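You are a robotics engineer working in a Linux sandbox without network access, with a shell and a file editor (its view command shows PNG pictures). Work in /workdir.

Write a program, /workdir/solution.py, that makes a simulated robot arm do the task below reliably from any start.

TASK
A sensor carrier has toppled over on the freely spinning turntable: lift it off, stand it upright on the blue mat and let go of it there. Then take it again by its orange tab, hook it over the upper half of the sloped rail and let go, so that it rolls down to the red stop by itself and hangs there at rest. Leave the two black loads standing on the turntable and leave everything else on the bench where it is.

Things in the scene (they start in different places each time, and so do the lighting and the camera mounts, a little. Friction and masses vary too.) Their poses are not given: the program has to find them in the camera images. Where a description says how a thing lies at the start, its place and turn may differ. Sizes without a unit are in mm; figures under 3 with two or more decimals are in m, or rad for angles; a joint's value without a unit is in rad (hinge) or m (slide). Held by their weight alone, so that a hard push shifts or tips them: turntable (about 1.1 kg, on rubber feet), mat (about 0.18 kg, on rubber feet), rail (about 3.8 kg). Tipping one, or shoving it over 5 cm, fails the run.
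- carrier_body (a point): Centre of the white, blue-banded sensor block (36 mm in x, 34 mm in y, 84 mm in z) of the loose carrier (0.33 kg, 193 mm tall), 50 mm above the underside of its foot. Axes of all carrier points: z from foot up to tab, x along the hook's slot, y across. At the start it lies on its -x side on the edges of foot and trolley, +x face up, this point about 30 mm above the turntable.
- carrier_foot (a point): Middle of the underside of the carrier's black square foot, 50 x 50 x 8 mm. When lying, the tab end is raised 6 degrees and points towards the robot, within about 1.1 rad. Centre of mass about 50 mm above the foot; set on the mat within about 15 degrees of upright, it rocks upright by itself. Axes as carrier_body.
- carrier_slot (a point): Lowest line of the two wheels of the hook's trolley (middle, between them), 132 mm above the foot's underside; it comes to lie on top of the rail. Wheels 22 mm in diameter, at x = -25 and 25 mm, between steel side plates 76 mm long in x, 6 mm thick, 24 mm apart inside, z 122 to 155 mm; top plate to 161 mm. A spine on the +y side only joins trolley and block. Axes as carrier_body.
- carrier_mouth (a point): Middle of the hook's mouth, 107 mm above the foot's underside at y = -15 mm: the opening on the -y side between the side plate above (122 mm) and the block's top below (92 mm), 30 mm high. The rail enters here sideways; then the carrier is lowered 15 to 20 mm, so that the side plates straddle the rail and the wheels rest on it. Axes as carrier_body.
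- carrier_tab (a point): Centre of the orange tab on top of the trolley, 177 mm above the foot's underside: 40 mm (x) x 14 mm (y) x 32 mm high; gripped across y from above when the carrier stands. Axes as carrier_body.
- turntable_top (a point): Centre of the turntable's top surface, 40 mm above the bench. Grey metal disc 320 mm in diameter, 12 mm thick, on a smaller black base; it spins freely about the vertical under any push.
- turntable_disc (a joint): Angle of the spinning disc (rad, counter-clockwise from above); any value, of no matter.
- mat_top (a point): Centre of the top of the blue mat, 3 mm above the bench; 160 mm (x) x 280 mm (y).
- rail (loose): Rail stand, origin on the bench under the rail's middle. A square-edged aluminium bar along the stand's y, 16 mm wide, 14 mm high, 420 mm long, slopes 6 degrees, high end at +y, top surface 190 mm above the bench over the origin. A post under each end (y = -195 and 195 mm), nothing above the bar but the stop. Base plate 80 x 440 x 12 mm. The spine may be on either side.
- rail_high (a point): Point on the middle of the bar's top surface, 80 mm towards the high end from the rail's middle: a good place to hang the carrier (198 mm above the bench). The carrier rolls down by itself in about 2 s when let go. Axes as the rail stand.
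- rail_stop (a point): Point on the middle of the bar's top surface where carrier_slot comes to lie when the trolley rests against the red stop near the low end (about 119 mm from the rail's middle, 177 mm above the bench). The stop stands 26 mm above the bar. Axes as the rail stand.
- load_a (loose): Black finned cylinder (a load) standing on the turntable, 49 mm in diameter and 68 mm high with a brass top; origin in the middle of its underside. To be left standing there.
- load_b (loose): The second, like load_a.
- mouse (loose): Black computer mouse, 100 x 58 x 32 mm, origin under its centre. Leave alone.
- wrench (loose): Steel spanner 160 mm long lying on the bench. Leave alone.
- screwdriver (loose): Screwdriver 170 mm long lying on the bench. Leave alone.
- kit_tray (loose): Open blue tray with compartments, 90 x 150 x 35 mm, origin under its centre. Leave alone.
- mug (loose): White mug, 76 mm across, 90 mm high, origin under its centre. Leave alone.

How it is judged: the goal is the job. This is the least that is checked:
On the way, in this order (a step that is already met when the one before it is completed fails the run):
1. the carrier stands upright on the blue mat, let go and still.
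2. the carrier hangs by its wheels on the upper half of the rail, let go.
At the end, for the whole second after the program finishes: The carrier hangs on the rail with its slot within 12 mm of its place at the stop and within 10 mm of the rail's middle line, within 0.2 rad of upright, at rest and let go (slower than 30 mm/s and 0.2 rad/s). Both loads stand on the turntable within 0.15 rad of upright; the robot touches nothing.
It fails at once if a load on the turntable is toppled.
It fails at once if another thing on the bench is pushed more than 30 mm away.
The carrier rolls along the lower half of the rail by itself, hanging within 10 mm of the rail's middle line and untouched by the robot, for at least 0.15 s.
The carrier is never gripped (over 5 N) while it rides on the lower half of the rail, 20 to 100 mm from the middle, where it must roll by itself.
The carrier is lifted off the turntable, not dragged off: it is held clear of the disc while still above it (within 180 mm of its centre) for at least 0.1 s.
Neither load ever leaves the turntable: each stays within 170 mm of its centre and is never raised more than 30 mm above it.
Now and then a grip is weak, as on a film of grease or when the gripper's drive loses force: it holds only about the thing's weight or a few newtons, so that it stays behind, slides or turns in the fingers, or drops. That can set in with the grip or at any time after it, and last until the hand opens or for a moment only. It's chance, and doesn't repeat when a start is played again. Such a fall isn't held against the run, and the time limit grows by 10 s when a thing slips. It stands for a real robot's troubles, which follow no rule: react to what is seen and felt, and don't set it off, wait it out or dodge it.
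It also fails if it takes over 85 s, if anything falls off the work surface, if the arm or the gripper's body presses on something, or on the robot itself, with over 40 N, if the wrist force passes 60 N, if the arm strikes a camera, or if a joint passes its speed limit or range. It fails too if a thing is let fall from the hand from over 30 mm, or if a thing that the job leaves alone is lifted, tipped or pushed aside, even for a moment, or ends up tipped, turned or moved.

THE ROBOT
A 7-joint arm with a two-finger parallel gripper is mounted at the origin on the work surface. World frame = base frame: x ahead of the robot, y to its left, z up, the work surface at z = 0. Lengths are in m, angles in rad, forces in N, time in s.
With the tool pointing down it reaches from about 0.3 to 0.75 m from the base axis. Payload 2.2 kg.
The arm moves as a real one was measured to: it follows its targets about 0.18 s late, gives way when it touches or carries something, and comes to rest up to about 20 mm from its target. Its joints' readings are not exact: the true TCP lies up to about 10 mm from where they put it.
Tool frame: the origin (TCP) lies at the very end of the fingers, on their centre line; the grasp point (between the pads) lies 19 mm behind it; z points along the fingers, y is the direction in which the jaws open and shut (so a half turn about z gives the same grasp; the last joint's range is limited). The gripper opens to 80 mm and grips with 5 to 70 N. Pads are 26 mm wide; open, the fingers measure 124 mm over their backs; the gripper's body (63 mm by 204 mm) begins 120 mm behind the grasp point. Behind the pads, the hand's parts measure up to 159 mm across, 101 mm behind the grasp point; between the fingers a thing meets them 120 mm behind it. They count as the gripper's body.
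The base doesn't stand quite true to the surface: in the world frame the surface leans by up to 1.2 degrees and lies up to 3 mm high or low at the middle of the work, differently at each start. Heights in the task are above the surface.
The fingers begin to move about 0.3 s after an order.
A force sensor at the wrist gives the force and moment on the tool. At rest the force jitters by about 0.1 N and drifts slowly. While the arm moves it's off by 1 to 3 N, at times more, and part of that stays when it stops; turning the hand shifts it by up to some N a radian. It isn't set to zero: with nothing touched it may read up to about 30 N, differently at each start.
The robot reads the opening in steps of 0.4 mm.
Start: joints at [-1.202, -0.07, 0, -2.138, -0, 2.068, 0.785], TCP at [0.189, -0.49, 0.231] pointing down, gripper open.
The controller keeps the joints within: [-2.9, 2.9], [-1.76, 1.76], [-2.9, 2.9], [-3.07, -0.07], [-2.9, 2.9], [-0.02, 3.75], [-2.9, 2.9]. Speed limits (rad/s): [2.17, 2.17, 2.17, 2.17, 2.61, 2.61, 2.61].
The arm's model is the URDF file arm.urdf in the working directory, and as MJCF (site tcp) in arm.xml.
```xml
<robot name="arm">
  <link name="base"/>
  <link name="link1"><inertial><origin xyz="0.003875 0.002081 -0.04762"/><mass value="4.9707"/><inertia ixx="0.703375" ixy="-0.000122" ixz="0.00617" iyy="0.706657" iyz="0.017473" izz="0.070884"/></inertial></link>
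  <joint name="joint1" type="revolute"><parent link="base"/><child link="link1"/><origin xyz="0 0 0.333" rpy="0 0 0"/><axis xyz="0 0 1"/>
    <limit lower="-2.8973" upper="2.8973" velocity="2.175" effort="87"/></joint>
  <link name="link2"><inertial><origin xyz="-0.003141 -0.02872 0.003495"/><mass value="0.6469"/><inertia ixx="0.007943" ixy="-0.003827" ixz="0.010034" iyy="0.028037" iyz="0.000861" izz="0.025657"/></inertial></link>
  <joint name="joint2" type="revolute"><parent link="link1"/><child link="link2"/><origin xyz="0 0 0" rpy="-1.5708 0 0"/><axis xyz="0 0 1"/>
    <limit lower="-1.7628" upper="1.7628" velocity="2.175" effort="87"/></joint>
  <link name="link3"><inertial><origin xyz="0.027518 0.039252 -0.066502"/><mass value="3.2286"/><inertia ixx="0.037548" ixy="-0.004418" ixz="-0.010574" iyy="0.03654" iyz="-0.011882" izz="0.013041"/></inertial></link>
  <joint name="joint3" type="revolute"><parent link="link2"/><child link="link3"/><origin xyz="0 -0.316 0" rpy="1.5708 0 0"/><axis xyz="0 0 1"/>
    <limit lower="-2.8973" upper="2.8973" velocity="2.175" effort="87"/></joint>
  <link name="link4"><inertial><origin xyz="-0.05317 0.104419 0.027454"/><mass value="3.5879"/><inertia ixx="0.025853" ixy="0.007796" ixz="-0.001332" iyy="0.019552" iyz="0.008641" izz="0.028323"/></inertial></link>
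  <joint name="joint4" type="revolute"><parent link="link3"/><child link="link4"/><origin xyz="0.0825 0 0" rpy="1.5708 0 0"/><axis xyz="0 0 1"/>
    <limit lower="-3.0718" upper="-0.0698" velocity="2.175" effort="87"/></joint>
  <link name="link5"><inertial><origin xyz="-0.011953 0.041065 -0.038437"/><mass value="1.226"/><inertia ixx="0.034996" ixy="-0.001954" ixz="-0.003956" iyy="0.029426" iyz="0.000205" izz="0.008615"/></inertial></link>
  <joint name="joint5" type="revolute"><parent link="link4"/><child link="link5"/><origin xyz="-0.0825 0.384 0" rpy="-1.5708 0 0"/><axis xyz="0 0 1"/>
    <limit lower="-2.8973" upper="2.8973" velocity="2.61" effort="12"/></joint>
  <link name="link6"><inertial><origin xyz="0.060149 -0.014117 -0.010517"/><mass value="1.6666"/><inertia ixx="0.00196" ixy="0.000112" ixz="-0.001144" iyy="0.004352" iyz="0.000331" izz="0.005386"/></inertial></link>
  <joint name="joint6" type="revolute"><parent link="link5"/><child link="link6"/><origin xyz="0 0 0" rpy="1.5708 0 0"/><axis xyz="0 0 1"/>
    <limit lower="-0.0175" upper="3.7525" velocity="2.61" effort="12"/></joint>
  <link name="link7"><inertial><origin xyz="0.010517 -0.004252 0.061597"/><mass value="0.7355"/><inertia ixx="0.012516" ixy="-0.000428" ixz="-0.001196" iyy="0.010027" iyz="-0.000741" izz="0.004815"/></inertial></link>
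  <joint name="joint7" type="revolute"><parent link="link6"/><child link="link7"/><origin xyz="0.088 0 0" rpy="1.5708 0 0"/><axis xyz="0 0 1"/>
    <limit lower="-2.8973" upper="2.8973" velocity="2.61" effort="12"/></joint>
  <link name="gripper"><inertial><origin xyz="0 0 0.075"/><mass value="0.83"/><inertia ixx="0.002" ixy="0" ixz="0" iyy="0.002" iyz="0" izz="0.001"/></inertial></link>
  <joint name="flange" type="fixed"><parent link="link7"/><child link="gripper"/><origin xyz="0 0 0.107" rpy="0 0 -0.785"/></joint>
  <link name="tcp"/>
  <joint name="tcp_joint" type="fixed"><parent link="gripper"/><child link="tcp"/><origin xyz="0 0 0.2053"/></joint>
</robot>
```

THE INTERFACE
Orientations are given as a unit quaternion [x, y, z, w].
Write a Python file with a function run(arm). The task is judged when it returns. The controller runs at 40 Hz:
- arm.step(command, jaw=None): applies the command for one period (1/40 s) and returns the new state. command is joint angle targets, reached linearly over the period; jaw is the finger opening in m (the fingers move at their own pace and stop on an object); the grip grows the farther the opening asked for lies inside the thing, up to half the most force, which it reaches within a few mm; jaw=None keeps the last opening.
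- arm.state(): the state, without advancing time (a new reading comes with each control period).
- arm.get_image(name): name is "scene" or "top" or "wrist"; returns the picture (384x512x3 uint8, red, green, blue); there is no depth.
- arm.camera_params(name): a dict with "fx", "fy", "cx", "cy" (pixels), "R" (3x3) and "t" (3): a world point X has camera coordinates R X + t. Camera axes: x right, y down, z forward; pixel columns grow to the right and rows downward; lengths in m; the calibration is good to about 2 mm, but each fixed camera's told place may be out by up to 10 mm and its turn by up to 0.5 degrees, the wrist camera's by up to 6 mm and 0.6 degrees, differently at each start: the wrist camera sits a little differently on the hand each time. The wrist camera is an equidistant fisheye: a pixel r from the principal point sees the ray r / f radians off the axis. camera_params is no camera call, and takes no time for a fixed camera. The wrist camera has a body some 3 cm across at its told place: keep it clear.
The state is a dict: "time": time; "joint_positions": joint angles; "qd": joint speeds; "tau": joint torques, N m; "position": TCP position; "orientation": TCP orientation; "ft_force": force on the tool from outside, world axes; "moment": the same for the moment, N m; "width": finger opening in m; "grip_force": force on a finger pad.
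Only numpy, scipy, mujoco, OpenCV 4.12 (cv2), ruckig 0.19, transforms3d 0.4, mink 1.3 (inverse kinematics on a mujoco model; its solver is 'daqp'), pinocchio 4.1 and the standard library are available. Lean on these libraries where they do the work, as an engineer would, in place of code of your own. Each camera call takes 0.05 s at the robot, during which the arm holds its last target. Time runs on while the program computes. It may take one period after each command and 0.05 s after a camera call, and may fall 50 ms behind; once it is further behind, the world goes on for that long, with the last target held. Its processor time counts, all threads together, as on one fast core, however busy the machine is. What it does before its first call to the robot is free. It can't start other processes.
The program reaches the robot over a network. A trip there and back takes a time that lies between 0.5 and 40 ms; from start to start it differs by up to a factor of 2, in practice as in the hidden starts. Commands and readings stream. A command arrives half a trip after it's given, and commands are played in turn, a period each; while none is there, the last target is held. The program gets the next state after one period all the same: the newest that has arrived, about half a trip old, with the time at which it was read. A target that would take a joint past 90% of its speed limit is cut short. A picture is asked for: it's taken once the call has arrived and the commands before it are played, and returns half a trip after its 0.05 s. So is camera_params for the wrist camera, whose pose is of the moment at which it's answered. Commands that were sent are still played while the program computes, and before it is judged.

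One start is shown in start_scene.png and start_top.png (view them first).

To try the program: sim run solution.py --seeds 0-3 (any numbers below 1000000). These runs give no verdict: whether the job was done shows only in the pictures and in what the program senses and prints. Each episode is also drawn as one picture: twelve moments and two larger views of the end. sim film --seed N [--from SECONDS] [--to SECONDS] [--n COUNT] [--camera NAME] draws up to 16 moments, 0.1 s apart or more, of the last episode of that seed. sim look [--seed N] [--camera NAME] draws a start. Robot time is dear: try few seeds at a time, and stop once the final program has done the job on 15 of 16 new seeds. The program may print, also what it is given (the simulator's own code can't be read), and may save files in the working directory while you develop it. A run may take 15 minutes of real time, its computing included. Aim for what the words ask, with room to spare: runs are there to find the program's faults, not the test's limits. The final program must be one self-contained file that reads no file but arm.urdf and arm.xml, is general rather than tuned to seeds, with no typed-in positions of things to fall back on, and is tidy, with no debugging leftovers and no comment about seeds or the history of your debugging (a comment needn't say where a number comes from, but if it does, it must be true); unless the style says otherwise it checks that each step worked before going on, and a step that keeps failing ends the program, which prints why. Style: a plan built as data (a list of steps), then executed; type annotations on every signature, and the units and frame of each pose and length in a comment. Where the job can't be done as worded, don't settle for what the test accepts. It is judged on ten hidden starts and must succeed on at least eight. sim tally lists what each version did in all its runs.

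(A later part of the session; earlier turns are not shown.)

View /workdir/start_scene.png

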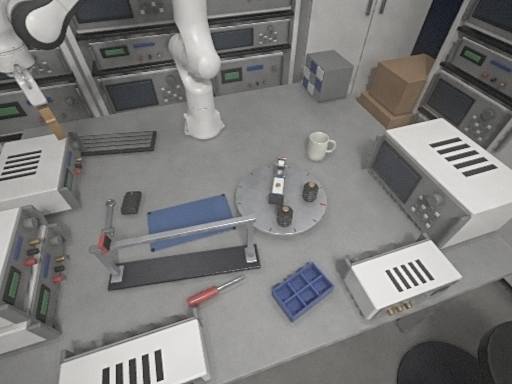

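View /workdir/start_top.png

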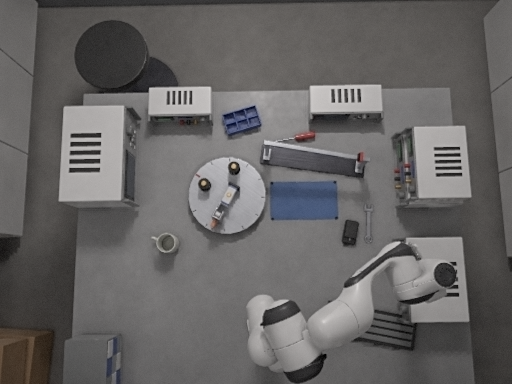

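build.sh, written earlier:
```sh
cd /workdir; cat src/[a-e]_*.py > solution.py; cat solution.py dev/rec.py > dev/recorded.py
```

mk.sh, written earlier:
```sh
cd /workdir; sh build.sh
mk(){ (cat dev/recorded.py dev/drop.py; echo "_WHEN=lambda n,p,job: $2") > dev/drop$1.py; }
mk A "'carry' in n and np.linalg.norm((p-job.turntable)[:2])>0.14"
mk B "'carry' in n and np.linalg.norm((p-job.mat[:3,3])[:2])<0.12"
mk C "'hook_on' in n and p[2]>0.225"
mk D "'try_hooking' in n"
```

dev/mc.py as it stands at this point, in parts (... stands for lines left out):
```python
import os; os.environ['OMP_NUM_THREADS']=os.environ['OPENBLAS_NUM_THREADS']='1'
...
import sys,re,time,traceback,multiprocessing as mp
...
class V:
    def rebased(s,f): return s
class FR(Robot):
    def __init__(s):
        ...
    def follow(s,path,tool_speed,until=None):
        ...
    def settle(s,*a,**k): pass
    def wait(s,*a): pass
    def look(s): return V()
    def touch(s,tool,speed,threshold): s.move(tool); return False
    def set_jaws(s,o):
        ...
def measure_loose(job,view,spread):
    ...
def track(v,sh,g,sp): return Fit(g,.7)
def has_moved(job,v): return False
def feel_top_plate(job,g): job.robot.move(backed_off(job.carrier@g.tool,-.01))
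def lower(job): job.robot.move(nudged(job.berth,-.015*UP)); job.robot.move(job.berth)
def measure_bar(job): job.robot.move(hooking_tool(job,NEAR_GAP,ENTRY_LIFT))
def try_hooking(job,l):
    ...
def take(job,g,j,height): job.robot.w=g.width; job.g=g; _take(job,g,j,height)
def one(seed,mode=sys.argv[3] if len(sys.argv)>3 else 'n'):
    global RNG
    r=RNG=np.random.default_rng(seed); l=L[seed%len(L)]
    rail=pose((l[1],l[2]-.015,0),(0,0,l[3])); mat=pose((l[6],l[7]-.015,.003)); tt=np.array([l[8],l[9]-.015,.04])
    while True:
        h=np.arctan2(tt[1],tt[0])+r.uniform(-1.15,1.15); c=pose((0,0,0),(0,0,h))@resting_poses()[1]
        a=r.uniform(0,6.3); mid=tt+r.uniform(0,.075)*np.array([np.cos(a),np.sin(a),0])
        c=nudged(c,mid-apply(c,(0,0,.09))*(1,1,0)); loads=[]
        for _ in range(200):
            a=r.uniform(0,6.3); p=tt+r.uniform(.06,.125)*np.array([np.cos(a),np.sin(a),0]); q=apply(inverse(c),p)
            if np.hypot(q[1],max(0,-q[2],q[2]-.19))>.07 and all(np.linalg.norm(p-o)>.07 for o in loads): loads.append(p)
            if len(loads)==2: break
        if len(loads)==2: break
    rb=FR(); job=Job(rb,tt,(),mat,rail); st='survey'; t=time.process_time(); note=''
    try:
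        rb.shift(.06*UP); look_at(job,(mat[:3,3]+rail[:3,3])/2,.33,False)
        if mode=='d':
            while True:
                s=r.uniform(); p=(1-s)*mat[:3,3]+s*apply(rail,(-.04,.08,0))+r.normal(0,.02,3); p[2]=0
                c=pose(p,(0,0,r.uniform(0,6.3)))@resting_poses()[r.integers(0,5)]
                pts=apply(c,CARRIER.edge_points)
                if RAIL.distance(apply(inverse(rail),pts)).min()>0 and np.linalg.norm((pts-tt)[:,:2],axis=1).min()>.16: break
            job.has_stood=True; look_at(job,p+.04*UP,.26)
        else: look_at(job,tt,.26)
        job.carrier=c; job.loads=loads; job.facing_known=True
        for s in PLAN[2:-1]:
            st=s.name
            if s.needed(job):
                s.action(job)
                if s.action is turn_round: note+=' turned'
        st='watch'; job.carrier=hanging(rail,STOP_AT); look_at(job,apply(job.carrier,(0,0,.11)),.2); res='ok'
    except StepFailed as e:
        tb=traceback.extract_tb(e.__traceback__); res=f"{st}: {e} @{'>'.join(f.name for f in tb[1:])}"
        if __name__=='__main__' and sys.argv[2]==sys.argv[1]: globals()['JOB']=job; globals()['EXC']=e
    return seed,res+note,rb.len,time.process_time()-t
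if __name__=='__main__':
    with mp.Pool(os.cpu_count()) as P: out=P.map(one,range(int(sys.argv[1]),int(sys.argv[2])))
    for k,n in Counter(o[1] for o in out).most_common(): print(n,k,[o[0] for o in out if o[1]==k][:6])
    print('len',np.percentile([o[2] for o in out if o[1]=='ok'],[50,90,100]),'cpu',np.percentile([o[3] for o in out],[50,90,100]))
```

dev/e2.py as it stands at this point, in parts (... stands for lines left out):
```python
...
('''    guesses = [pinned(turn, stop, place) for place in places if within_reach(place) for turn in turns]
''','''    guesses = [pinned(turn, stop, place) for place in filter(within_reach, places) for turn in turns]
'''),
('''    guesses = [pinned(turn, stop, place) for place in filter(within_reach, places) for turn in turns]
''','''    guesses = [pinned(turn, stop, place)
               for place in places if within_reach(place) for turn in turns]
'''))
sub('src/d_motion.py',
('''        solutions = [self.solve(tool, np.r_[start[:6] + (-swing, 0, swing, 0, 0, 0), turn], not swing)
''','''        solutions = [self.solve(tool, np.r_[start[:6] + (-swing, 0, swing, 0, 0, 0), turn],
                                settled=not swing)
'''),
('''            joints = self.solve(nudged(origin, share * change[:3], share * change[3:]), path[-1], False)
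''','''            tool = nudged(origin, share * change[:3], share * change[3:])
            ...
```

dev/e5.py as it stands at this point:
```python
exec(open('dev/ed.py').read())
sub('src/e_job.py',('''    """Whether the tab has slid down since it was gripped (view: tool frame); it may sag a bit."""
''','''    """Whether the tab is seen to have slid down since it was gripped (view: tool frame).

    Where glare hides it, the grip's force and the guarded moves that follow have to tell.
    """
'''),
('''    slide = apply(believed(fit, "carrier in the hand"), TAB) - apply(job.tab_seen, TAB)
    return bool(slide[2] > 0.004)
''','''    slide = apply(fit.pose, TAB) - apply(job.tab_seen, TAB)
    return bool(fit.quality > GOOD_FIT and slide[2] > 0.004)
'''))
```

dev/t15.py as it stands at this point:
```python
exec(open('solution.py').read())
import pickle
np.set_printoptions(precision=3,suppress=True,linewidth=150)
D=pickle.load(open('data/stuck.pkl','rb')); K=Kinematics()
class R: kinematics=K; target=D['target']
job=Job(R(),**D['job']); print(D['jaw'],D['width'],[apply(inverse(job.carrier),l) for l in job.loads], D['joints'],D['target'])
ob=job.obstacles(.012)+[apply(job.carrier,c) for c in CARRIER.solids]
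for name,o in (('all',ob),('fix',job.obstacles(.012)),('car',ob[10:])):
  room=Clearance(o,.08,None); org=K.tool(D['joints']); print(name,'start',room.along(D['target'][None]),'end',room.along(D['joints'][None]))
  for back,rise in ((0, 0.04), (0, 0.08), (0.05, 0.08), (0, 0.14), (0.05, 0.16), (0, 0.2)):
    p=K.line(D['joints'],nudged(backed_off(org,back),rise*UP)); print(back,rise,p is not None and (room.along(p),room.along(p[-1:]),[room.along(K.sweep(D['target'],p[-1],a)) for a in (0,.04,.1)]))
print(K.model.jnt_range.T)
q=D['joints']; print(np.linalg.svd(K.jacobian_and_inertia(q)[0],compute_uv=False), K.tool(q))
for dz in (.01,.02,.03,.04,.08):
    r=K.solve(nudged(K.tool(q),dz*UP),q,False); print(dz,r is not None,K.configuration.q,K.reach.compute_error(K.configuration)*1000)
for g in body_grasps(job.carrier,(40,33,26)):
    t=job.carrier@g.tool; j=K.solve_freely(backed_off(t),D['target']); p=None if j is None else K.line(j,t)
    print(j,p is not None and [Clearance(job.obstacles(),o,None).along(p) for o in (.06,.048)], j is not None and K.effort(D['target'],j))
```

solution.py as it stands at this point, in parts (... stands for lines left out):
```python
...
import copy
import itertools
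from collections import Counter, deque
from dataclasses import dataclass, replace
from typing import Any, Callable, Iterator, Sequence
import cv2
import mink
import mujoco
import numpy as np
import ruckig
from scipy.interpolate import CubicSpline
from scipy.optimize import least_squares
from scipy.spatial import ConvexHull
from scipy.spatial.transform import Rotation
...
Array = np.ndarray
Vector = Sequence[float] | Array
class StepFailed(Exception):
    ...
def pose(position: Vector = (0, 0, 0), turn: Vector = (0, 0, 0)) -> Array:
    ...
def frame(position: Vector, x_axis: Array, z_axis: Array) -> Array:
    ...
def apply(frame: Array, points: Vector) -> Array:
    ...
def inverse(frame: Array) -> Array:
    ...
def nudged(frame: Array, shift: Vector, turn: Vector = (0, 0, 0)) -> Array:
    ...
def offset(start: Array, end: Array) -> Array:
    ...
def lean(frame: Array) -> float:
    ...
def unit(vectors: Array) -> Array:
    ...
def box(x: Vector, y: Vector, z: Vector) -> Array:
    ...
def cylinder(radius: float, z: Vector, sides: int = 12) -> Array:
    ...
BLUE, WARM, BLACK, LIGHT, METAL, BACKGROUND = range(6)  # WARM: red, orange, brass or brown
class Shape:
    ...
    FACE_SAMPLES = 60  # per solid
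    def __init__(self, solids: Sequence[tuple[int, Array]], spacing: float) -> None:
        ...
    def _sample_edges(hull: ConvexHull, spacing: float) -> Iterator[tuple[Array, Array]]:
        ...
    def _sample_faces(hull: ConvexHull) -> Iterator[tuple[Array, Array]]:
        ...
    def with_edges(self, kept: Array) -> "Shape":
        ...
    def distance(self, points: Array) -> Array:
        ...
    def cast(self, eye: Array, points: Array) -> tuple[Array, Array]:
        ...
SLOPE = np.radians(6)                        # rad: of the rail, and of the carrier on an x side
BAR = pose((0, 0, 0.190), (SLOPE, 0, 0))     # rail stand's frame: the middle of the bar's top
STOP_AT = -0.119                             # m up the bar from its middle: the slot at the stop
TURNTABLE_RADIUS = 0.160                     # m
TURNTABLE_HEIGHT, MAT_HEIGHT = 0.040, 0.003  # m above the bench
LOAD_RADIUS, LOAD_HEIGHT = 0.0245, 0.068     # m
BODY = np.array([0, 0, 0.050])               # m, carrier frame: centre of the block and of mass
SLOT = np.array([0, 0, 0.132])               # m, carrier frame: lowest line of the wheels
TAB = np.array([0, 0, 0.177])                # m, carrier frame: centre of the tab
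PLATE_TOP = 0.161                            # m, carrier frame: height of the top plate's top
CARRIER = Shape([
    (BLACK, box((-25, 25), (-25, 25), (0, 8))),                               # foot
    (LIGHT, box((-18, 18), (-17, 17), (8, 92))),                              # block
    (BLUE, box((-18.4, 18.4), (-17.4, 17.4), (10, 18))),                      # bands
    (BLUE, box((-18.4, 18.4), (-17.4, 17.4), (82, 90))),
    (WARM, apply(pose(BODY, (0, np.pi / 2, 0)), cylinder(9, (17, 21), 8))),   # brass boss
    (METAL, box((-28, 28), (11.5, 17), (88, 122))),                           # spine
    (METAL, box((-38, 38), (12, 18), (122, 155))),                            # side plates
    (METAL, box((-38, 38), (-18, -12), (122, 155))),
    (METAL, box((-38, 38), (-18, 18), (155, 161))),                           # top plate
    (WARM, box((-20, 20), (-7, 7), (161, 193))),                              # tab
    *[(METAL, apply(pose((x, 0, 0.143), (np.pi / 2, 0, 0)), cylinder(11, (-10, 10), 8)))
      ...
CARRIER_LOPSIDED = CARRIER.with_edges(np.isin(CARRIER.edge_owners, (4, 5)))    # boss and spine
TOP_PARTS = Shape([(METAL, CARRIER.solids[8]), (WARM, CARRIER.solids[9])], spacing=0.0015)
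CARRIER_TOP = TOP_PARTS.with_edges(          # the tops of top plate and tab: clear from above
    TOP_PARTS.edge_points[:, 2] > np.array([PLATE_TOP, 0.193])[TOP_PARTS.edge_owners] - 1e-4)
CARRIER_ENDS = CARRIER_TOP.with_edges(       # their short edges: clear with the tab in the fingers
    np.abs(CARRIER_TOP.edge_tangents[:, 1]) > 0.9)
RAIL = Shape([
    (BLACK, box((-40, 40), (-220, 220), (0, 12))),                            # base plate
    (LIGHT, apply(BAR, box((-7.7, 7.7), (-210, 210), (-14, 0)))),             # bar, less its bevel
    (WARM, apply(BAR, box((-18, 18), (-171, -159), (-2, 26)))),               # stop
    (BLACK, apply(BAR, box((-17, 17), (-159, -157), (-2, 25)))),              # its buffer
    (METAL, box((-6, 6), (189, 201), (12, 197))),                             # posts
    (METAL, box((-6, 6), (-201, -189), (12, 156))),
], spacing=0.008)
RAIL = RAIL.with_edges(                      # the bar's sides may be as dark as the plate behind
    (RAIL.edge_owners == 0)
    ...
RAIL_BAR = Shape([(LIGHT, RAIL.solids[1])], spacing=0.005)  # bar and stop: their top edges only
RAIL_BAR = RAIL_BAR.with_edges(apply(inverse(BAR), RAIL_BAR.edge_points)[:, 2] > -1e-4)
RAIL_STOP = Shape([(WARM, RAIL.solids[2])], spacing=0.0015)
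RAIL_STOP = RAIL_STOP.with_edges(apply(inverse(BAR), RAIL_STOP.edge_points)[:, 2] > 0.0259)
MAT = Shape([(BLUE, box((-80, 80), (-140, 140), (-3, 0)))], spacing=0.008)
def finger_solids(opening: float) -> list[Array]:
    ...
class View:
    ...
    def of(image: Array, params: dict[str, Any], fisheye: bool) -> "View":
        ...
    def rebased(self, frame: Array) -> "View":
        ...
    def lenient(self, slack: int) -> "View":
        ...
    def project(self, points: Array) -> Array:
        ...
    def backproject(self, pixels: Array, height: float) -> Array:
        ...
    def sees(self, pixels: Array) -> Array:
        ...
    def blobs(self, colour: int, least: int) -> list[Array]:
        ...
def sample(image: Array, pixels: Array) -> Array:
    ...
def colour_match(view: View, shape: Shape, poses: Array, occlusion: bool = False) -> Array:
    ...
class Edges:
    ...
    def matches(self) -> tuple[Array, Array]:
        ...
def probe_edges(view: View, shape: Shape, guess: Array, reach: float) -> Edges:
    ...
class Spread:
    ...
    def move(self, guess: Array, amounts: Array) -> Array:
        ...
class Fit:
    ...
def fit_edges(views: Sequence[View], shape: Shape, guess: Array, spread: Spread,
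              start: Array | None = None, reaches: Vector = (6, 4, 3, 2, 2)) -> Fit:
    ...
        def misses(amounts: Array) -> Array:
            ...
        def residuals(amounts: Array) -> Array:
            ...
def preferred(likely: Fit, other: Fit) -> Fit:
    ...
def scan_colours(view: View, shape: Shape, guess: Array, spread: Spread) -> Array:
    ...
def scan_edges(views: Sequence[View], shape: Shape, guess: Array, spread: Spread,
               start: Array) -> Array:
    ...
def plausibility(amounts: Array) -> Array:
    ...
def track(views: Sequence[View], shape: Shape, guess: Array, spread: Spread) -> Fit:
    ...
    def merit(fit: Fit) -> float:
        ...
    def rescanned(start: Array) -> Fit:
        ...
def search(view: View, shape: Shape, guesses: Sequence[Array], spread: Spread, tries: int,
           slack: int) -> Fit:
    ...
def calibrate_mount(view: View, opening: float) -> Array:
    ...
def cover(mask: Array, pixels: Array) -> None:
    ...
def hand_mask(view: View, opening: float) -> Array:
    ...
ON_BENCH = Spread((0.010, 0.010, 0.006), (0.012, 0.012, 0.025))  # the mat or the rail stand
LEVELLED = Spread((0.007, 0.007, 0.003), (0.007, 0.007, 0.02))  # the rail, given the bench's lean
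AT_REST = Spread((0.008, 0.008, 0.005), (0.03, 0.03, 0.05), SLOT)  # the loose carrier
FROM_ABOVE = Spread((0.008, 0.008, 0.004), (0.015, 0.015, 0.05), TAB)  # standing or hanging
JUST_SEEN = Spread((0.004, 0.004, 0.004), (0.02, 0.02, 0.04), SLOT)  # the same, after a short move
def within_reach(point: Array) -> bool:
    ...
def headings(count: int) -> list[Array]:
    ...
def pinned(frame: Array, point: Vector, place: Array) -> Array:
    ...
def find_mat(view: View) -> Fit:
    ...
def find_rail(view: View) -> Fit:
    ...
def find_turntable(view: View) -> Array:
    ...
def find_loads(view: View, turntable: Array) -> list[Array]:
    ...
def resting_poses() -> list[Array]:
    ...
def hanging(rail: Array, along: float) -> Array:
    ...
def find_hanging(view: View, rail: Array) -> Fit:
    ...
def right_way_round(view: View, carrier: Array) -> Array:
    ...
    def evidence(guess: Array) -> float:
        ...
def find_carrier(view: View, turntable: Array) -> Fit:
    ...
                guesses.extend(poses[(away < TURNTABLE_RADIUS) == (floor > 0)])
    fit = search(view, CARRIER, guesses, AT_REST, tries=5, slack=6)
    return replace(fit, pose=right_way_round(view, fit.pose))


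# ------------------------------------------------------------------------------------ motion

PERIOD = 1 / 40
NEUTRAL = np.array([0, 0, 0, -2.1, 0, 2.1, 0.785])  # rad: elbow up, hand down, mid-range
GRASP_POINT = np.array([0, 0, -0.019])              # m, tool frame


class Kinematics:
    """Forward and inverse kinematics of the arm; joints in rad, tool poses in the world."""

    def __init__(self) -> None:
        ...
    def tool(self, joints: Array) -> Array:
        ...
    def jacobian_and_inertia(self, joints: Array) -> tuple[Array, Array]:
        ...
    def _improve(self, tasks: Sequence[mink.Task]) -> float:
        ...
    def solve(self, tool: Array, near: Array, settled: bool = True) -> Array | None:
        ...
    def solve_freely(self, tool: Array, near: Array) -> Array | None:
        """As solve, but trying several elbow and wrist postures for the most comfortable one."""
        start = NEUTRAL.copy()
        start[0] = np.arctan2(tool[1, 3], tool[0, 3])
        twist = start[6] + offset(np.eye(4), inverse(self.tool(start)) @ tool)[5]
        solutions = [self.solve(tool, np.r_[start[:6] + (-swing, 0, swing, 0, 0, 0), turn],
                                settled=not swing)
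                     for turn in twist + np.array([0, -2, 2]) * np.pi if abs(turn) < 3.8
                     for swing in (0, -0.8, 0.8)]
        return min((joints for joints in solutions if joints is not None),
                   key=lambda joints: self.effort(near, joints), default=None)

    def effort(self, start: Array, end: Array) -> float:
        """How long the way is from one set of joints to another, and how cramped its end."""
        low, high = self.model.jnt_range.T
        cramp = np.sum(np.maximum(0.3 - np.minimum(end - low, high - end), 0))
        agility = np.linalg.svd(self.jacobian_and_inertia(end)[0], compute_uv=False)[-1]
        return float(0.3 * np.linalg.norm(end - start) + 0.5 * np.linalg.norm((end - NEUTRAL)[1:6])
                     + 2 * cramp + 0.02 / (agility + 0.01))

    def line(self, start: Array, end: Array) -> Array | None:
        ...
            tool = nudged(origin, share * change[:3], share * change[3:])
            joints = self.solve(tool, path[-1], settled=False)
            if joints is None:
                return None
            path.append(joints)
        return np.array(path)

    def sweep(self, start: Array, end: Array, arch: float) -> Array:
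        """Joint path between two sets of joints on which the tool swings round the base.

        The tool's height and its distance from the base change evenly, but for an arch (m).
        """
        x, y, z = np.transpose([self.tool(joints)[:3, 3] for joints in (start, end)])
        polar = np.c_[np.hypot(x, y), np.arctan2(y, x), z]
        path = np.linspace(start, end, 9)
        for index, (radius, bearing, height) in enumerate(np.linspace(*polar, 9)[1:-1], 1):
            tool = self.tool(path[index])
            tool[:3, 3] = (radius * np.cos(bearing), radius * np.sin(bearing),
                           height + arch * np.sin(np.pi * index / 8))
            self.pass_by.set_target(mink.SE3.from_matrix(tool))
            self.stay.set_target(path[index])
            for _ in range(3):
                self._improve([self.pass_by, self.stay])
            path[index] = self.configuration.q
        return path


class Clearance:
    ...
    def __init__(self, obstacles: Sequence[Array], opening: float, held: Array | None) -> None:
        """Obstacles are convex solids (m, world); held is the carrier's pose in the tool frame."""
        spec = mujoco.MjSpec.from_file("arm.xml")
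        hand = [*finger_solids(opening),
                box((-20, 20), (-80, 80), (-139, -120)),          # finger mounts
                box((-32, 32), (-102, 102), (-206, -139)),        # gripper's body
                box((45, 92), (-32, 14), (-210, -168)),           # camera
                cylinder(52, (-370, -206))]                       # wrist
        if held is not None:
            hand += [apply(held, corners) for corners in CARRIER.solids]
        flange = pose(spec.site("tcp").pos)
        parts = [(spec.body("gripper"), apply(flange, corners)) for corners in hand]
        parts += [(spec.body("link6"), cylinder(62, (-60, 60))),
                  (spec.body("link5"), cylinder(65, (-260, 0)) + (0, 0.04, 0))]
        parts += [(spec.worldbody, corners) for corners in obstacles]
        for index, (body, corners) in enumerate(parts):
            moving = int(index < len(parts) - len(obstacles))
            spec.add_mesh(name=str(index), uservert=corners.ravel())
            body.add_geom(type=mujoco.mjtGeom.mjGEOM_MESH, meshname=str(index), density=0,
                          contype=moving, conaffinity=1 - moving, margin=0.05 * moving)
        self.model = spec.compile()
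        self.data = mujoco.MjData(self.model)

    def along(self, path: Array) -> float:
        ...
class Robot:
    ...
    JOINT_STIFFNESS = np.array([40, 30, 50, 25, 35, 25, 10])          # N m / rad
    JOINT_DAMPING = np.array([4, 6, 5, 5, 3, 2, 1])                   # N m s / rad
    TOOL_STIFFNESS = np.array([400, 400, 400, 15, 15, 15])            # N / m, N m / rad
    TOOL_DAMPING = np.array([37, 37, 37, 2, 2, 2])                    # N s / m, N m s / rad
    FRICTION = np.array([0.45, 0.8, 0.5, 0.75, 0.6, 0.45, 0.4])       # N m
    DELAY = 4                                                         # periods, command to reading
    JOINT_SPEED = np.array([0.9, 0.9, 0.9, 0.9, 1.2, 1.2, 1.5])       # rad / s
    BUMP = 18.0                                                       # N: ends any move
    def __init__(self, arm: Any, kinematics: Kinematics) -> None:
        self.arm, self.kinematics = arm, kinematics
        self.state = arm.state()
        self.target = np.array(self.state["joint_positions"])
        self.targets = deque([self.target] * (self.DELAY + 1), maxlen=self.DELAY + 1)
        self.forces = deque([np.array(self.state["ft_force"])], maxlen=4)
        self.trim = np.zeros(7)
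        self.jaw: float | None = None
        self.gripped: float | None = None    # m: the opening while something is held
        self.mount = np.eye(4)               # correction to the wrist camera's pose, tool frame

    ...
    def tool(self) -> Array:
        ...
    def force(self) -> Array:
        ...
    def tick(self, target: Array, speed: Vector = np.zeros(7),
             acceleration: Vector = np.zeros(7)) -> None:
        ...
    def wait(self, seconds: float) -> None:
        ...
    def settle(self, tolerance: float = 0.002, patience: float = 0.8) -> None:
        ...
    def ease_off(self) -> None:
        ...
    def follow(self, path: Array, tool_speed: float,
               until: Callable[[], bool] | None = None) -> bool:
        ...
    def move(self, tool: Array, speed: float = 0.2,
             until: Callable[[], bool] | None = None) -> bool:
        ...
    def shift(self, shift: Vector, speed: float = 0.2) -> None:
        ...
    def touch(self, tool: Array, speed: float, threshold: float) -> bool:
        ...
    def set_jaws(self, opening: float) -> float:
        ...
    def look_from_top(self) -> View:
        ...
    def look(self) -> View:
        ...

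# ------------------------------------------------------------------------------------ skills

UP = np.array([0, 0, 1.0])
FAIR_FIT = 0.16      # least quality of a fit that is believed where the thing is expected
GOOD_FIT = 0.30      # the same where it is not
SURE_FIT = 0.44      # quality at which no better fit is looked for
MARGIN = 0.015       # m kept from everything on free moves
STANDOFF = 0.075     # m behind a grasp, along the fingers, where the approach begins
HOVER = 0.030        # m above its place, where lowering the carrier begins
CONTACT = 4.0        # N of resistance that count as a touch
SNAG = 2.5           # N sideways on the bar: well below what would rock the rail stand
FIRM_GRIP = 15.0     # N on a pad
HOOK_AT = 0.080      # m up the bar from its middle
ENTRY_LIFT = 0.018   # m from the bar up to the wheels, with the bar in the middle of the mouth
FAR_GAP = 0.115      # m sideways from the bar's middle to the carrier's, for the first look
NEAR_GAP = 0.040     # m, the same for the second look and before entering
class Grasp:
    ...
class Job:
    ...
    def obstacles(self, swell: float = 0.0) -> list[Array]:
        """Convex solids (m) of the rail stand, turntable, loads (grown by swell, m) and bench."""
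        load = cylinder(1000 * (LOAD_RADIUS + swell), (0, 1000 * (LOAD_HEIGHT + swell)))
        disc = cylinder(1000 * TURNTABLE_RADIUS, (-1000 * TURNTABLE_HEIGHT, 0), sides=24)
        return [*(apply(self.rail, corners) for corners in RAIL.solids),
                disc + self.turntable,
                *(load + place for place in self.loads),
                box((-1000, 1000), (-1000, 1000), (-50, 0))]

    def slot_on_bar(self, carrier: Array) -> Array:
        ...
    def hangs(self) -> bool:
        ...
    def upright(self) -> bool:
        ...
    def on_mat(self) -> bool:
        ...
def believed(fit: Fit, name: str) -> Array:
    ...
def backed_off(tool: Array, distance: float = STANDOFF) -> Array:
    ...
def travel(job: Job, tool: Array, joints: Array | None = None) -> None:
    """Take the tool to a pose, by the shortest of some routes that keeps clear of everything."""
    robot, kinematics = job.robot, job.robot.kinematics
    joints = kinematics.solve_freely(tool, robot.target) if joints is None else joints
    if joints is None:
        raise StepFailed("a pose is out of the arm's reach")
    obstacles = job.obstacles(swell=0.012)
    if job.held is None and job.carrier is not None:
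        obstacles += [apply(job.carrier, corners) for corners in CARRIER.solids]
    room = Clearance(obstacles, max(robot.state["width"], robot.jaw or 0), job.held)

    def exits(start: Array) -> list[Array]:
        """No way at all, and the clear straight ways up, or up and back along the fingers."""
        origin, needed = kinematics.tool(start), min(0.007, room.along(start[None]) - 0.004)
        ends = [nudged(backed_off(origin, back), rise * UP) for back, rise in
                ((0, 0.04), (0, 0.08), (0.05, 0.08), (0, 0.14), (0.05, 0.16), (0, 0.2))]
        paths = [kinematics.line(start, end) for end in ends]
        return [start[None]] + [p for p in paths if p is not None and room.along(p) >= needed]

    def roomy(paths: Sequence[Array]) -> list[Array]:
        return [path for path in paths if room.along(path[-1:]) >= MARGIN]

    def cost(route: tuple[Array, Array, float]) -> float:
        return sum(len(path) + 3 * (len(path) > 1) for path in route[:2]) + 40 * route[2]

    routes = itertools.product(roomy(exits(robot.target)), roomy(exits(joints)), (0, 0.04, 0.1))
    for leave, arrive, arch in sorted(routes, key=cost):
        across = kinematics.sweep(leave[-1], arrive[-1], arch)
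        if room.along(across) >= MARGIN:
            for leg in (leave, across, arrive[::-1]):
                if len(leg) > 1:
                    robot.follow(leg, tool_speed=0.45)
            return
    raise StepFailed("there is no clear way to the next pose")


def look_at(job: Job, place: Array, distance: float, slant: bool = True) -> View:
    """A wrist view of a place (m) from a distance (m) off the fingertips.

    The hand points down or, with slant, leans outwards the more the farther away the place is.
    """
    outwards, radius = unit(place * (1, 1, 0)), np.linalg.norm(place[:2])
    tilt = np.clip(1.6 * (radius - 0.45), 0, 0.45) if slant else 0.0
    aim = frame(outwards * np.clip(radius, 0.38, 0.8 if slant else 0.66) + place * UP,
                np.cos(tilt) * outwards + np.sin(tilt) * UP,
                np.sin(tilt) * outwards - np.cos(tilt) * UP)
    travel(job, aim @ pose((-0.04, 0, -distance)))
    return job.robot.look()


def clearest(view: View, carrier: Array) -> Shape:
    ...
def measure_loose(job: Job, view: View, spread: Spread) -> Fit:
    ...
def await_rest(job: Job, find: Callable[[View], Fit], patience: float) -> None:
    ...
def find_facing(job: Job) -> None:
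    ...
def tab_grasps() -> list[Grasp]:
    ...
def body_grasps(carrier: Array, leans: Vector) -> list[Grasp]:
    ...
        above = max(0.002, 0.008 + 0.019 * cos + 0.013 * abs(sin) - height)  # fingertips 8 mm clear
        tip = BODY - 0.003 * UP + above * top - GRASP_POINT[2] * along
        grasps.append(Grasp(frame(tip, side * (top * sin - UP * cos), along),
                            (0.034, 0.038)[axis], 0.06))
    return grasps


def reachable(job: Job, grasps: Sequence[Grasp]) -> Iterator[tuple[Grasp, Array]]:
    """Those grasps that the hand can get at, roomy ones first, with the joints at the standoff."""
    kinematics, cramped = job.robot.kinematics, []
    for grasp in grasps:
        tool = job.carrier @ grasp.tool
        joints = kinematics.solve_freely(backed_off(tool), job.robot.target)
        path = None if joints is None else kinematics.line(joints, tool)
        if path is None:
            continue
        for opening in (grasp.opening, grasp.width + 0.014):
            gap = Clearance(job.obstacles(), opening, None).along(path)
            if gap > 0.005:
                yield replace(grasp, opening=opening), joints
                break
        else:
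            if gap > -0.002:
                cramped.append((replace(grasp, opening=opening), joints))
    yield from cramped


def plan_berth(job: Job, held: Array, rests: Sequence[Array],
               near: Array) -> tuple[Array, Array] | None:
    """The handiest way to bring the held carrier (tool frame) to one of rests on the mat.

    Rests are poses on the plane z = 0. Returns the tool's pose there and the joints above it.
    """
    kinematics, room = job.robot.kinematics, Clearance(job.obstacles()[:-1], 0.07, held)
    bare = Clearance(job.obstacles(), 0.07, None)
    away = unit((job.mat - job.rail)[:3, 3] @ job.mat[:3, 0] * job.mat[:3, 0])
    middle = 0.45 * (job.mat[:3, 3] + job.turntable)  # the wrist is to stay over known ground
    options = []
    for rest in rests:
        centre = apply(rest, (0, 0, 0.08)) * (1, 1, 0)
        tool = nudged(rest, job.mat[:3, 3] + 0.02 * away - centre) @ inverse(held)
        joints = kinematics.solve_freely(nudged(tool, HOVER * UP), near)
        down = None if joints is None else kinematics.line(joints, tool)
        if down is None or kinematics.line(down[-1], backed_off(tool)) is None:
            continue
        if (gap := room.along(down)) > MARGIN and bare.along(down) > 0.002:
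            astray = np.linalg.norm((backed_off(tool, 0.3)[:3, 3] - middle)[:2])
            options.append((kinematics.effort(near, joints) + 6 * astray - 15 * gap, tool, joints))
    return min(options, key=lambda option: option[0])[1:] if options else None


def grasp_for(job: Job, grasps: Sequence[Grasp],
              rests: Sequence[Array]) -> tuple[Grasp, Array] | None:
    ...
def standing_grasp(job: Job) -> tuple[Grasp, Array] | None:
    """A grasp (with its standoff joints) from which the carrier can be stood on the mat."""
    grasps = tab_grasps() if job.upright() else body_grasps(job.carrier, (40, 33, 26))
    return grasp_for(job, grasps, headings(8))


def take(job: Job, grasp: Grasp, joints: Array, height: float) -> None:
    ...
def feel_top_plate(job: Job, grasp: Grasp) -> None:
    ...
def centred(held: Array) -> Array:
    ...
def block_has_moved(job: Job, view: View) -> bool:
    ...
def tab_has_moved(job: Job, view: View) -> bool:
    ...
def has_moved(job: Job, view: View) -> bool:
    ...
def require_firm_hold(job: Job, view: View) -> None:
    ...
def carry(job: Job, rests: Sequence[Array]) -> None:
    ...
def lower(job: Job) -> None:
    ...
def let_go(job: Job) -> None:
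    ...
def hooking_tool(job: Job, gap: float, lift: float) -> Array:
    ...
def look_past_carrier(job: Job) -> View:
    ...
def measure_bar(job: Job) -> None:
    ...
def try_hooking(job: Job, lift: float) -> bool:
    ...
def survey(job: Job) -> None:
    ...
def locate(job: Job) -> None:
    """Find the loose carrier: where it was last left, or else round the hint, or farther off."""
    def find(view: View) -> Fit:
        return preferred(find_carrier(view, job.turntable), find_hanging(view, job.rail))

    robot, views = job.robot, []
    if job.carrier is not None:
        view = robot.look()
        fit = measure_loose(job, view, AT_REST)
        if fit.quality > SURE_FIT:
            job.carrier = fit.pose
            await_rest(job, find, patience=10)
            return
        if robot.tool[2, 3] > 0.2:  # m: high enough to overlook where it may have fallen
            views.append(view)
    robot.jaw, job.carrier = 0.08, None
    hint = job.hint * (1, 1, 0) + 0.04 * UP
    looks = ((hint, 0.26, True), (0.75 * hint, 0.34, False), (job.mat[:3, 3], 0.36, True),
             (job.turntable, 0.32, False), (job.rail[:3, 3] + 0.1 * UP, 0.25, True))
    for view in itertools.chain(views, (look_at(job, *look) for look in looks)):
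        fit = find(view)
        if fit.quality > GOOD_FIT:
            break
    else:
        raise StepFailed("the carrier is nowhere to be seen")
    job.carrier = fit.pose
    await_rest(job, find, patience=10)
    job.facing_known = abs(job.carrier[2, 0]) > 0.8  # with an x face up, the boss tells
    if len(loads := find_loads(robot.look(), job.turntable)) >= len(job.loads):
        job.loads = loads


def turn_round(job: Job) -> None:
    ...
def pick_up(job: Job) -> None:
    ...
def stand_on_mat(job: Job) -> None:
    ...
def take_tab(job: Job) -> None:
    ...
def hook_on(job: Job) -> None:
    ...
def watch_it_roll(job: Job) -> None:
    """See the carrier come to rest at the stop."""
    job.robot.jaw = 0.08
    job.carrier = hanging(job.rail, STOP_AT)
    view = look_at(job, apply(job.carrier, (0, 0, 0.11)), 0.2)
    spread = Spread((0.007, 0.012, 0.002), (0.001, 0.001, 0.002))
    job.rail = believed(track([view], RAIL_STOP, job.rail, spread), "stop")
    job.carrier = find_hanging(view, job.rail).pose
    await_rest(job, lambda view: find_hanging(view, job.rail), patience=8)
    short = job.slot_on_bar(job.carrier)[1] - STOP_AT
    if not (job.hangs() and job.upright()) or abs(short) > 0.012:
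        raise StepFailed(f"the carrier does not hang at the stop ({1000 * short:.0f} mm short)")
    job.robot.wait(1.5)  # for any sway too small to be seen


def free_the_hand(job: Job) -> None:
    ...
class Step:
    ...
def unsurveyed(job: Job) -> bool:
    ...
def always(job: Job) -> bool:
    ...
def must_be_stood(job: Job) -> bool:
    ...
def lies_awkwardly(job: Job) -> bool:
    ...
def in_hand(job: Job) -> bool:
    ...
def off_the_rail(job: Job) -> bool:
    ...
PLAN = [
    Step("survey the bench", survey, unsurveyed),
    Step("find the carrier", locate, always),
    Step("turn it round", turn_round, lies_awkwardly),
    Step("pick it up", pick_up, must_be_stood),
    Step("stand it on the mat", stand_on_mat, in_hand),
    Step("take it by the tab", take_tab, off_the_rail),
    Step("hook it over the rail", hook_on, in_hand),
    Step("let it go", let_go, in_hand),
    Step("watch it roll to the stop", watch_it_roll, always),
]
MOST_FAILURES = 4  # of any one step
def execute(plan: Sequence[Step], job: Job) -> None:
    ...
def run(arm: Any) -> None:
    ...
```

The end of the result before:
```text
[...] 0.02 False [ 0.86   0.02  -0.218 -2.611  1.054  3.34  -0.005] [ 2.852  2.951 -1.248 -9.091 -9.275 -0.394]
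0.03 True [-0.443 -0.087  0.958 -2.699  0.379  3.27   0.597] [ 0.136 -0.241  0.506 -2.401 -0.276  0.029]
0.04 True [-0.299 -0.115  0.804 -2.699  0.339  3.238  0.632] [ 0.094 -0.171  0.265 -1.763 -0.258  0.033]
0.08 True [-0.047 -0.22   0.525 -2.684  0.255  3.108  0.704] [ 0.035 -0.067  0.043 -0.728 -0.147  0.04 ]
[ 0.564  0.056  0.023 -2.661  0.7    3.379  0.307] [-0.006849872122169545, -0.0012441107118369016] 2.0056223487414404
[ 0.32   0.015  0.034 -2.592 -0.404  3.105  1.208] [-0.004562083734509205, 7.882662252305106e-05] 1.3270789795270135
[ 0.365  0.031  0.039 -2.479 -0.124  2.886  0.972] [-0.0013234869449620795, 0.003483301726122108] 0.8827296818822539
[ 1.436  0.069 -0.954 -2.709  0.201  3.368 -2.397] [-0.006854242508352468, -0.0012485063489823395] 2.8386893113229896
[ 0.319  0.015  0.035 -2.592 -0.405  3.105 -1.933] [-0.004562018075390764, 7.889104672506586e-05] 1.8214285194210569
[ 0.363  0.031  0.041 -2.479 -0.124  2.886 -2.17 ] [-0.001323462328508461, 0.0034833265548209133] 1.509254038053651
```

```bash
cd /workdir && cat > dev/t16.py <<'E'
import sys
src=open('dev/mc.py').read().split("if __name__=='__main__':\n    with")[0]
sys.argv=['x','0','0']+sys.argv[1:2]; seeds=[int(a) for a in open('/tmp/seeds').read().split()]
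exec(src)
_tr=travel
def travel(job,tool,joints=None):
    try: _tr(job,tool,joints)
    except StepFailed:
        q0=job.robot.target; q1=K.solve_freely(tool,q0) if joints is None else joints; print(q0,q1,K.tool(q0)[:3,3],tool[:3,3],'agil',[np.linalg.svd(K.jacobian_and_inertia(q)[0],compute_uv=False)[-1].round(3) for q in (q0,q1)])
        ob=job.obstacles(.012)+([apply(job.carrier,c) for c in CARRIER.solids] if job.held is None else [])
        room=Clearance(ob,max(job.robot.state['width'],job.robot.jaw),job.held)
        for q in (q0,q1):
          print(' here %.4f'%room.along(q[None]))
          for back,rise in ((0, 0.04), (0, 0.08), (0.05, 0.08), (0, 0.14), (0.05, 0.16), (0, 0.2)):
            p=K.line(q,nudged(backed_off(K.tool(q),back),rise*UP)); print('  ',back,rise,p is not None and np.round([room.along(p),room.along(p[-1:])],4).tolist())
        raise
for s in seeds:
    print(one(s)); q=JOB.robot.target; print(q,np.linalg.svd(K.jacobian_and_inertia(q)[0],compute_uv=False)[-1])
E
echo 23 36 266 > /tmp/seeds; python dev/t16.py n
```

```text
[ 0.02  0.05  0.09 -2.86 -1.87  2.1   0.54] [-0.41 -0.21 -0.05 -2.27 -0.01  2.06  1.38] [ 0.4  -0.17  0.07] [ 0.43 -0.21  0.24] agil [np.float64(0.157), np.float64(0.208)]
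 here 0.0232
   0 0.04 [0.0148, 0.0148]
   0 0.08 [0.0147, 0.015]
   0.05 0.08 False
   0 0.14 False
   0.05 0.16 False
   0 0.2 False
 here 0.0500
   0 0.04 [0.05, 0.05]
   0 0.08 [0.05, 0.05]
   0.05 0.08 [0.05, 0.05]
   0 0.14 [0.05, 0.05]
   0.05 0.16 [0.05, 0.05]
   0 0.2 [0.05, 0.05]
(23, 'take it by the tab: there is no clear way to the next pose @take_tab>take>take>travel>travel', np.float64(5.883634020693272), 1.016793624)
[ 0.02  0.05  0.09 -2.86 -1.87  2.1   0.54] 0.15708298264475304
[ 0.13 -0.25  0.24 -2.95 -1.85  2.53  0.26] [ 0.01 -0.3   0.   -2.36  0.    2.06  1.32] [0.41 0.03 0.09] [0.45 0.   0.24] agil [np.float64(0.109), np.float64(0.214)]
 here 0.0153
   0 0.04 [0.0014, 0.0111]
   0 0.08 [0.0032, 0.0133]
   0.05 0.08 [0.0017, 0.05]
   0 0.14 False
   0.05 0.16 False
   0 0.2 False
 here 0.0500
   0 0.04 [0.05, 0.05]
   0 0.08 [0.05, 0.05]
   0.05 0.08 [0.05, 0.05]
   0 0.14 [0.05, 0.05]
   0.05 0.16 [0.05, 0.05]
   0 0.2 [0.05, 0.05]
(36, 'take it by the tab: there is no clear way to the next pose @take_tab>take>take>travel>travel', np.float64(7.480810158261012), 1.1247101339999999)
[ 0.13 -0.25  0.24 -2.95 -1.85  2.53  0.26] 0.10875045497392373
(266, "pick it up: a pose is out of the arm's reach @pick_up>take>take>move", np.float64(3.697467271628672), 0.25811135500000004)
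[ 0.49 -0.    0.06 -2.58 -1.26  2.69  2.76] 0.12881747161627038
```

```bash
cd /workdir && cat > dev/e7.py <<'E'
exec(open('dev/ed.py').read())
sub('src/d_motion.py',
('''        return min((joints for joints in solutions if joints is not None),
                   key=lambda joints: self.effort(near, joints), default=None)

    def effort(self, start: Array, end: Array) -> float:
        """How long the way is from one set of joints to another, and how cramped its end."""
        low, high = self.model.jnt_range.T
        cramp = np.sum(np.maximum(0.3 - np.minimum(end - low, high - end), 0))
        agility = np.linalg.svd(self.jacobian_and_inertia(end)[0], compute_uv=False)[-1]
        return float(0.3 * np.linalg.norm(end - start) + 0.5 * np.linalg.norm((end - NEUTRAL)[1:6])
                     + 2 * cramp + 0.02 / (agility + 0.01))
''','''        return min((joints for joints in solutions if joints is not None and self.at_ease(joints)),
                   key=lambda joints: self.effort(near, joints), default=None)

    def leeway(self, joints: Array) -> tuple[Array, float]:
        """Each joint's room (rad) to its nearer limit, and the Jacobian's least singular value."""
        low, high = self.model.jnt_range.T
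        agility = np.linalg.svd(self.jacobian_and_inertia(joints)[0], compute_uv=False)[-1]
        return np.minimum(joints - low, high - joints), float(agility)

    def at_ease(self, joints: Array) -> bool:
        """Whether the tool can still be corrected in every direction from these joints."""
        room, agility = self.leeway(joints)
        return bool(room[4:].min() > 0.08 and agility > 0.035)

    def effort(self, start: Array, end: Array) -> float:
        """How long the way is from one set of joints to another, and how cramped its end."""
        room, agility = self.leeway(end)
        return float(0.3 * np.linalg.norm(end - start) + 0.5 * np.linalg.norm((end - NEUTRAL)[1:6])
                     + 2 * np.sum(np.maximum(0.3 - room, 0)) + 0.02 / (agility + 0.01))
'''),
('''    def sweep(self''','''    def _bend(self, joints: Array, tool: Array) -> Array:
        """Joints, little changed, that put the tool at a pose's place and roughly at its turn."""
        self.configuration.update(joints)
        self.pass_by.set_target(mink.SE3.from_matrix(tool))
        self.stay.set_target(joints)
        for _ in range(3):
            self._improve([self.pass_by, self.stay])
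        return self.configuration.q

    def drift(self, start: Array, shift: Array) -> Array:
        """Joint path that shifts the tool (m, world axes), letting it turn where the arm must."""
        origin, count = self.tool(start), 2 + int(np.linalg.norm(shift) / 0.025)
        tools = (nudged(origin, shift * (index + 1) / count) for index in range(count))
        return np.array(list(itertools.accumulate(tools, self._bend, initial=start)))

    def sweep(self'''),
('''            self.pass_by.set_target(mink.SE3.from_matrix(tool))
            self.stay.set_target(path[index])
            for _ in range(3):
                self._improve([self.pass_by, self.stay])
            path[index] = self.configuration.q
''','''            path[index] = self._bend(path[index], tool)
'''))
between('src/e_job.py','    room = Clearance(obstacles, max(robot.state','def look_at(','''    opening = robot.state["width"] if robot.gripped is not None else robot.jaw or 0.08  # m, ordered
    room = Clearance(obstacles, max(robot.state["width"], opening), job.held)

    def exits(start: Array, room: Clearance) -> list[Array]:
        """No way at all, and the clear ways up, or up and back along the fingers."""
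        fingers, needed = kinematics.tool(start)[:3, 2], min(0.007, room.along(start[None]) - 0.004)
        paths = [kinematics.drift(start, rise * UP - back * fingers) for back, rise in
                 ((0, 0.04), (0, 0.08), (0.05, 0.02), (0.05, 0.08), (0, 0.14), (0.05, 0.16), (0, 0.2))]
        return [start[None]] + [path for path in paths if room.along(path) >= needed]

    def cost(route: tuple[Array, Array, float]) -> float:
        return sum(len(path) + 3 * (len(path) > 1) for path in route[:2]) + 40 * route[2]

    ways = exits(robot.target, room), exits(joints, Clearance(obstacles, opening, job.held))
    for margin in (MARGIN, MARGIN / 2):
        roomy = ([path for path in paths if room.along(path[-1:]) >= margin] for paths in ways)
        for leave, arrive, arch in sorted(itertools.product(*roomy, (0, 0.04, 0.1)), key=cost):
            across = kinematics.sweep(leave[-1], arrive[-1], arch)
            if room.along(across) >= margin:
                for leg in (leave, across, arrive[::-1]):
                    if len(leg) > 1:
                        robot.follow(leg, tool_speed=0.45)
                return
    raise StepFailed("there is no clear way to the next pose")


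''')
between('src/e_job.py','def reachable(','def plan_berth(','''def reachable(job: Job, grasps: Sequence[Grasp]) -> Iterator[tuple[Grasp, Array]]:
    """Those grasps that the hand can get at, roomy ones first, with the joints at the standoff."""
    kinematics, cramped = job.robot.kinematics, []
    for grasp in grasps:
        tool = job.carrier @ grasp.tool
        joints = kinematics.solve_freely(backed_off(tool), job.robot.target)
        path = None if joints is None else kinematics.line(joints, tool)
        if path is None or not kinematics.at_ease(path[-1]):
            continue
        for opening in (grasp.opening, grasp.width + 0.014):
            gap = Clearance(job.obstacles(), opening, None).along(path)
            if gap > 0.005:
                yield replace(grasp, opening=opening), joints
                break
        else:
            cramped.append((gap, replace(grasp, opening=opening), joints))
    for gap, grasp, joints in sorted(cramped, key=lambda option: -option[0].__round__(3)):
        if gap > -0.002:
            yield grasp, joints


'''.replace("-option[0].__round__(3)","-round(option[0], 3)"))
sub('src/e_job.py',('(40, 33, 26))','(40, 33, 26, 20))'))
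E
python dev/e7.py; sh build.sh; time python dev/mc.py 0 600; python - <<'E'
exec(open('solution.py').read())
import pickle
np.set_printoptions(precision=3,suppress=True,linewidth=150)
D=pickle.load(open('data/stuck.pkl','rb')); K=Kinematics()
class R:
    kinematics=K; target=D['target']; state=dict(width=.08); jaw=.048; gripped=None
    def follow(s,p,tool_speed): print(p[[0,-1]],len(p))
job=Job(R(),**D['job']); g,j=standing_grasp(job); print(g,j); travel(job,backed_off(job.carrier@g.tool),j)
E
```

```text
599 ok [0, 1, 2, 3, 4, 5]
1 ok turned [98]
len [10.96 11.81 13.65] cpu [0.82 1.08 2.39]
Grasp(tool=array([[ 0.342,  0.   , -0.94 , -0.016],
       [ 0.   , -1.   , -0.   ,  0.   ],
       [-0.94 ,  0.   , -0.342,  0.041],
       [ 0.   ,  0.   ,  0.   ,  1.   ]]), width=0.034, opening=0.048, by_tab=False) [ 0.37   0.072  0.04  -2.357 -0.064  2.701  0.918]
[[ 0.347 -0.442  0.04  -2.371  0.02   2.032  0.768]
 [ 0.371 -0.002  0.041 -2.332 -0.052  2.608  0.909]] 9
[[ 0.371 -0.002  0.041 -2.332 -0.052  2.608  0.909]
 [ 0.37   0.072  0.04  -2.357 -0.064  2.701  0.918]] 4

real	2m15.950s
user	8m37.344s
sys	0m5.797s
```

```bash
cd /workdir && cat > dev/e8.py <<'E'
exec(open('dev/ed.py').read())
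sub('src/d_motion.py',('box((45, 92), (-32, 14), (-210, -168)),           # camera','box((45, 100), (-32, 14), (-210, -168)),          # camera, with room to spare'))
sub('src/e_job.py',('''                box((-1000, 1000), (-1000, 1000), (-50, 0))]''','''                apply(self.mat, box((-800, 800), (-800, 800), (-50, -1000 * MAT_HEIGHT)))]'''),
('''        paths = [kinematics.drift(start, rise * UP - back * fingers) for back, rise in
                 ((0, 0.04), (0, 0.08), (0.05, 0.02), (0.05, 0.08), (0, 0.14), (0.05, 0.16), (0, 0.2))]
''','''        paths = [kinematics.drift(start, rise * UP - back * fingers) for back, rise in
                 ((0, 0.04), (0, 0.08), (0, 0.14), (0, 0.2), (0.05, 0.02), (0.05, 0.08), (0.05, 0.16))]
'''.replace("for back, rise in\n                 (","\n                 for back, rise in (").replace("(0, 0.2), ","(0, 0.2),\n                                    ").replace("fingers) \n","fingers)\n")))
E
python dev/e8.py; sh build.sh; sed -n '/^def travel/,/^def look_at/p' solution.py; python dev/mc.py 600 900;  python dev/mc.py 0 300 d
```

```text
def travel(job: Job, tool: Array, joints: Array | None = None) -> None:
    """Take the tool to a pose, by the shortest of some routes that keeps clear of everything."""
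    robot, kinematics = job.robot, job.robot.kinematics
    joints = kinematics.solve_freely(tool, robot.target) if joints is None else joints
    if joints is None:
        raise StepFailed("a pose is out of the arm's reach")
    obstacles = job.obstacles(swell=0.012)
    if job.held is None and job.carrier is not None:
        obstacles += [apply(job.carrier, corners) for corners in CARRIER.solids]
    opening = robot.state["width"] if robot.gripped is not None else robot.jaw or 0.08  # m, ordered
    room = Clearance(obstacles, max(robot.state["width"], opening), job.held)

    def exits(start: Array, room: Clearance) -> list[Array]:
        """No way at all, and the clear ways up, or up and back along the fingers."""
        fingers, needed = kinematics.tool(start)[:3, 2], min(0.007, room.along(start[None]) - 0.004)
        paths = [kinematics.drift(start, rise * UP - back * fingers)
                 for back, rise in ((0, 0.04), (0, 0.08), (0, 0.14), (0, 0.2),
                                    (0.05, 0.02), (0.05, 0.08), (0.05, 0.16))]
        return [start[None]] + [path for path in paths if room.along(path) >= needed]

    def cost(route: tuple[Array, Array, float]) -> float:
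        return sum(len(path) + 3 * (len(path) > 1) for path in route[:2]) + 40 * route[2]

    ways = exits(robot.target, room), exits(joints, Clearance(obstacles, opening, job.held))
    for margin in (MARGIN, MARGIN / 2):
        roomy = ([path for path in paths if room.along(path[-1:]) >= margin] for paths in ways)
        for leave, arrive, arch in sorted(itertools.product(*roomy, (0, 0.04, 0.1)), key=cost):
            across = kinematics.sweep(leave[-1], arrive[-1], arch)
            if room.along(across) >= margin:
                for leg in (leave, across, arrive[::-1]):
                    if len(leg) > 1:
                        robot.follow(leg, tool_speed=0.45)
                return
    raise StepFailed("there is no clear way to the next pose")


def look_at(job: Job, place: Array, distance: float, slant: bool = True) -> View:
300 ok [600, 601, 602, 603, 604, 605]
len [11.05 11.84 13.94] cpu [0.83 1.1  2.09]
277 ok [0, 1, 2, 3, 4, 5]
12 ok turned [19, 37, 50, 59, 95, 106]
11 turn it round: the hand cannot get at the carrier @turn_round [7, 24, 47, 69, 86, 90]
len [11.73 14.   15.82] cpu [0.69 0.81 1.65]
```

```bash
cd /workdir && cat > dev/e9.py <<'E'
exec(open('dev/ed.py').read())
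sub('src/d_motion.py',('        self.jaw: float | None = None\n','        self.jaw = WIDE_OPEN                 # m: the opening last ordered\n'),
('GRASP_POINT = np','WIDE_OPEN = 0.08                                    # m between the fingers\nGRASP_POINT = np'),
('PERIOD = 1 / 40\n','PERIOD = 1 / 40                                     # s\n'))
sub('src/e_job.py',('''robot.state["width"] if robot.gripped is not None else robot.jaw or 0.08  # m, ordered''','robot.gripped or robot.jaw  # m: what it will be on arrival'),
('robot.jaw, job.carrier = 0.08, None','robot.jaw, job.carrier = WIDE_OPEN, None'),('job.robot.jaw = 0.08','job.robot.jaw = WIDE_OPEN'),
('"""Take the tool to a pose, by the shortest of some routes that keeps clear of everything."""','"""Take the tool to a pose (at joints, if given) by the shortest clear one of some routes."""'),
('# m kept from everything on free moves','# m kept from everything on free moves; half of it where there is no room'))
E
python dev/e9.py; sed -i 's/s.jaw=None/s.jaw=.08/' dev/mc.py; sh dev/mk.sh; awk 'length>100' solution.py; python dev/mc.py 900 940; sim run solution.py --seeds 400
```

```text
40 ok [900, 901, 902, 903, 904, 905]
len [10.94 11.51 11.88] cpu [0.81 1.04 1.68]
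seed 400: ran (41.31 s, 2.72 s of it while the program computed)
  peaks (forces smoothed over 0.04 s; joint_speed as a share of its limit): {'wrist_N': 5.69, 'joint_speed': 0.59}
  printed:
      3.5 s  done: survey the bench
      6.5 s  done: find the carrier
     12.5 s  done: pick it up
     19.1 s  done: stand it on the mat
     26.8 s  done: take it by the tab
     34.3 s  done: hook it over the rail
     36.0 s  done: let it go
     40.0 s  done: watch it roll to the stop
seed 400 drawn, picture: /workdir/pics/film_40_400.png
1 run
```

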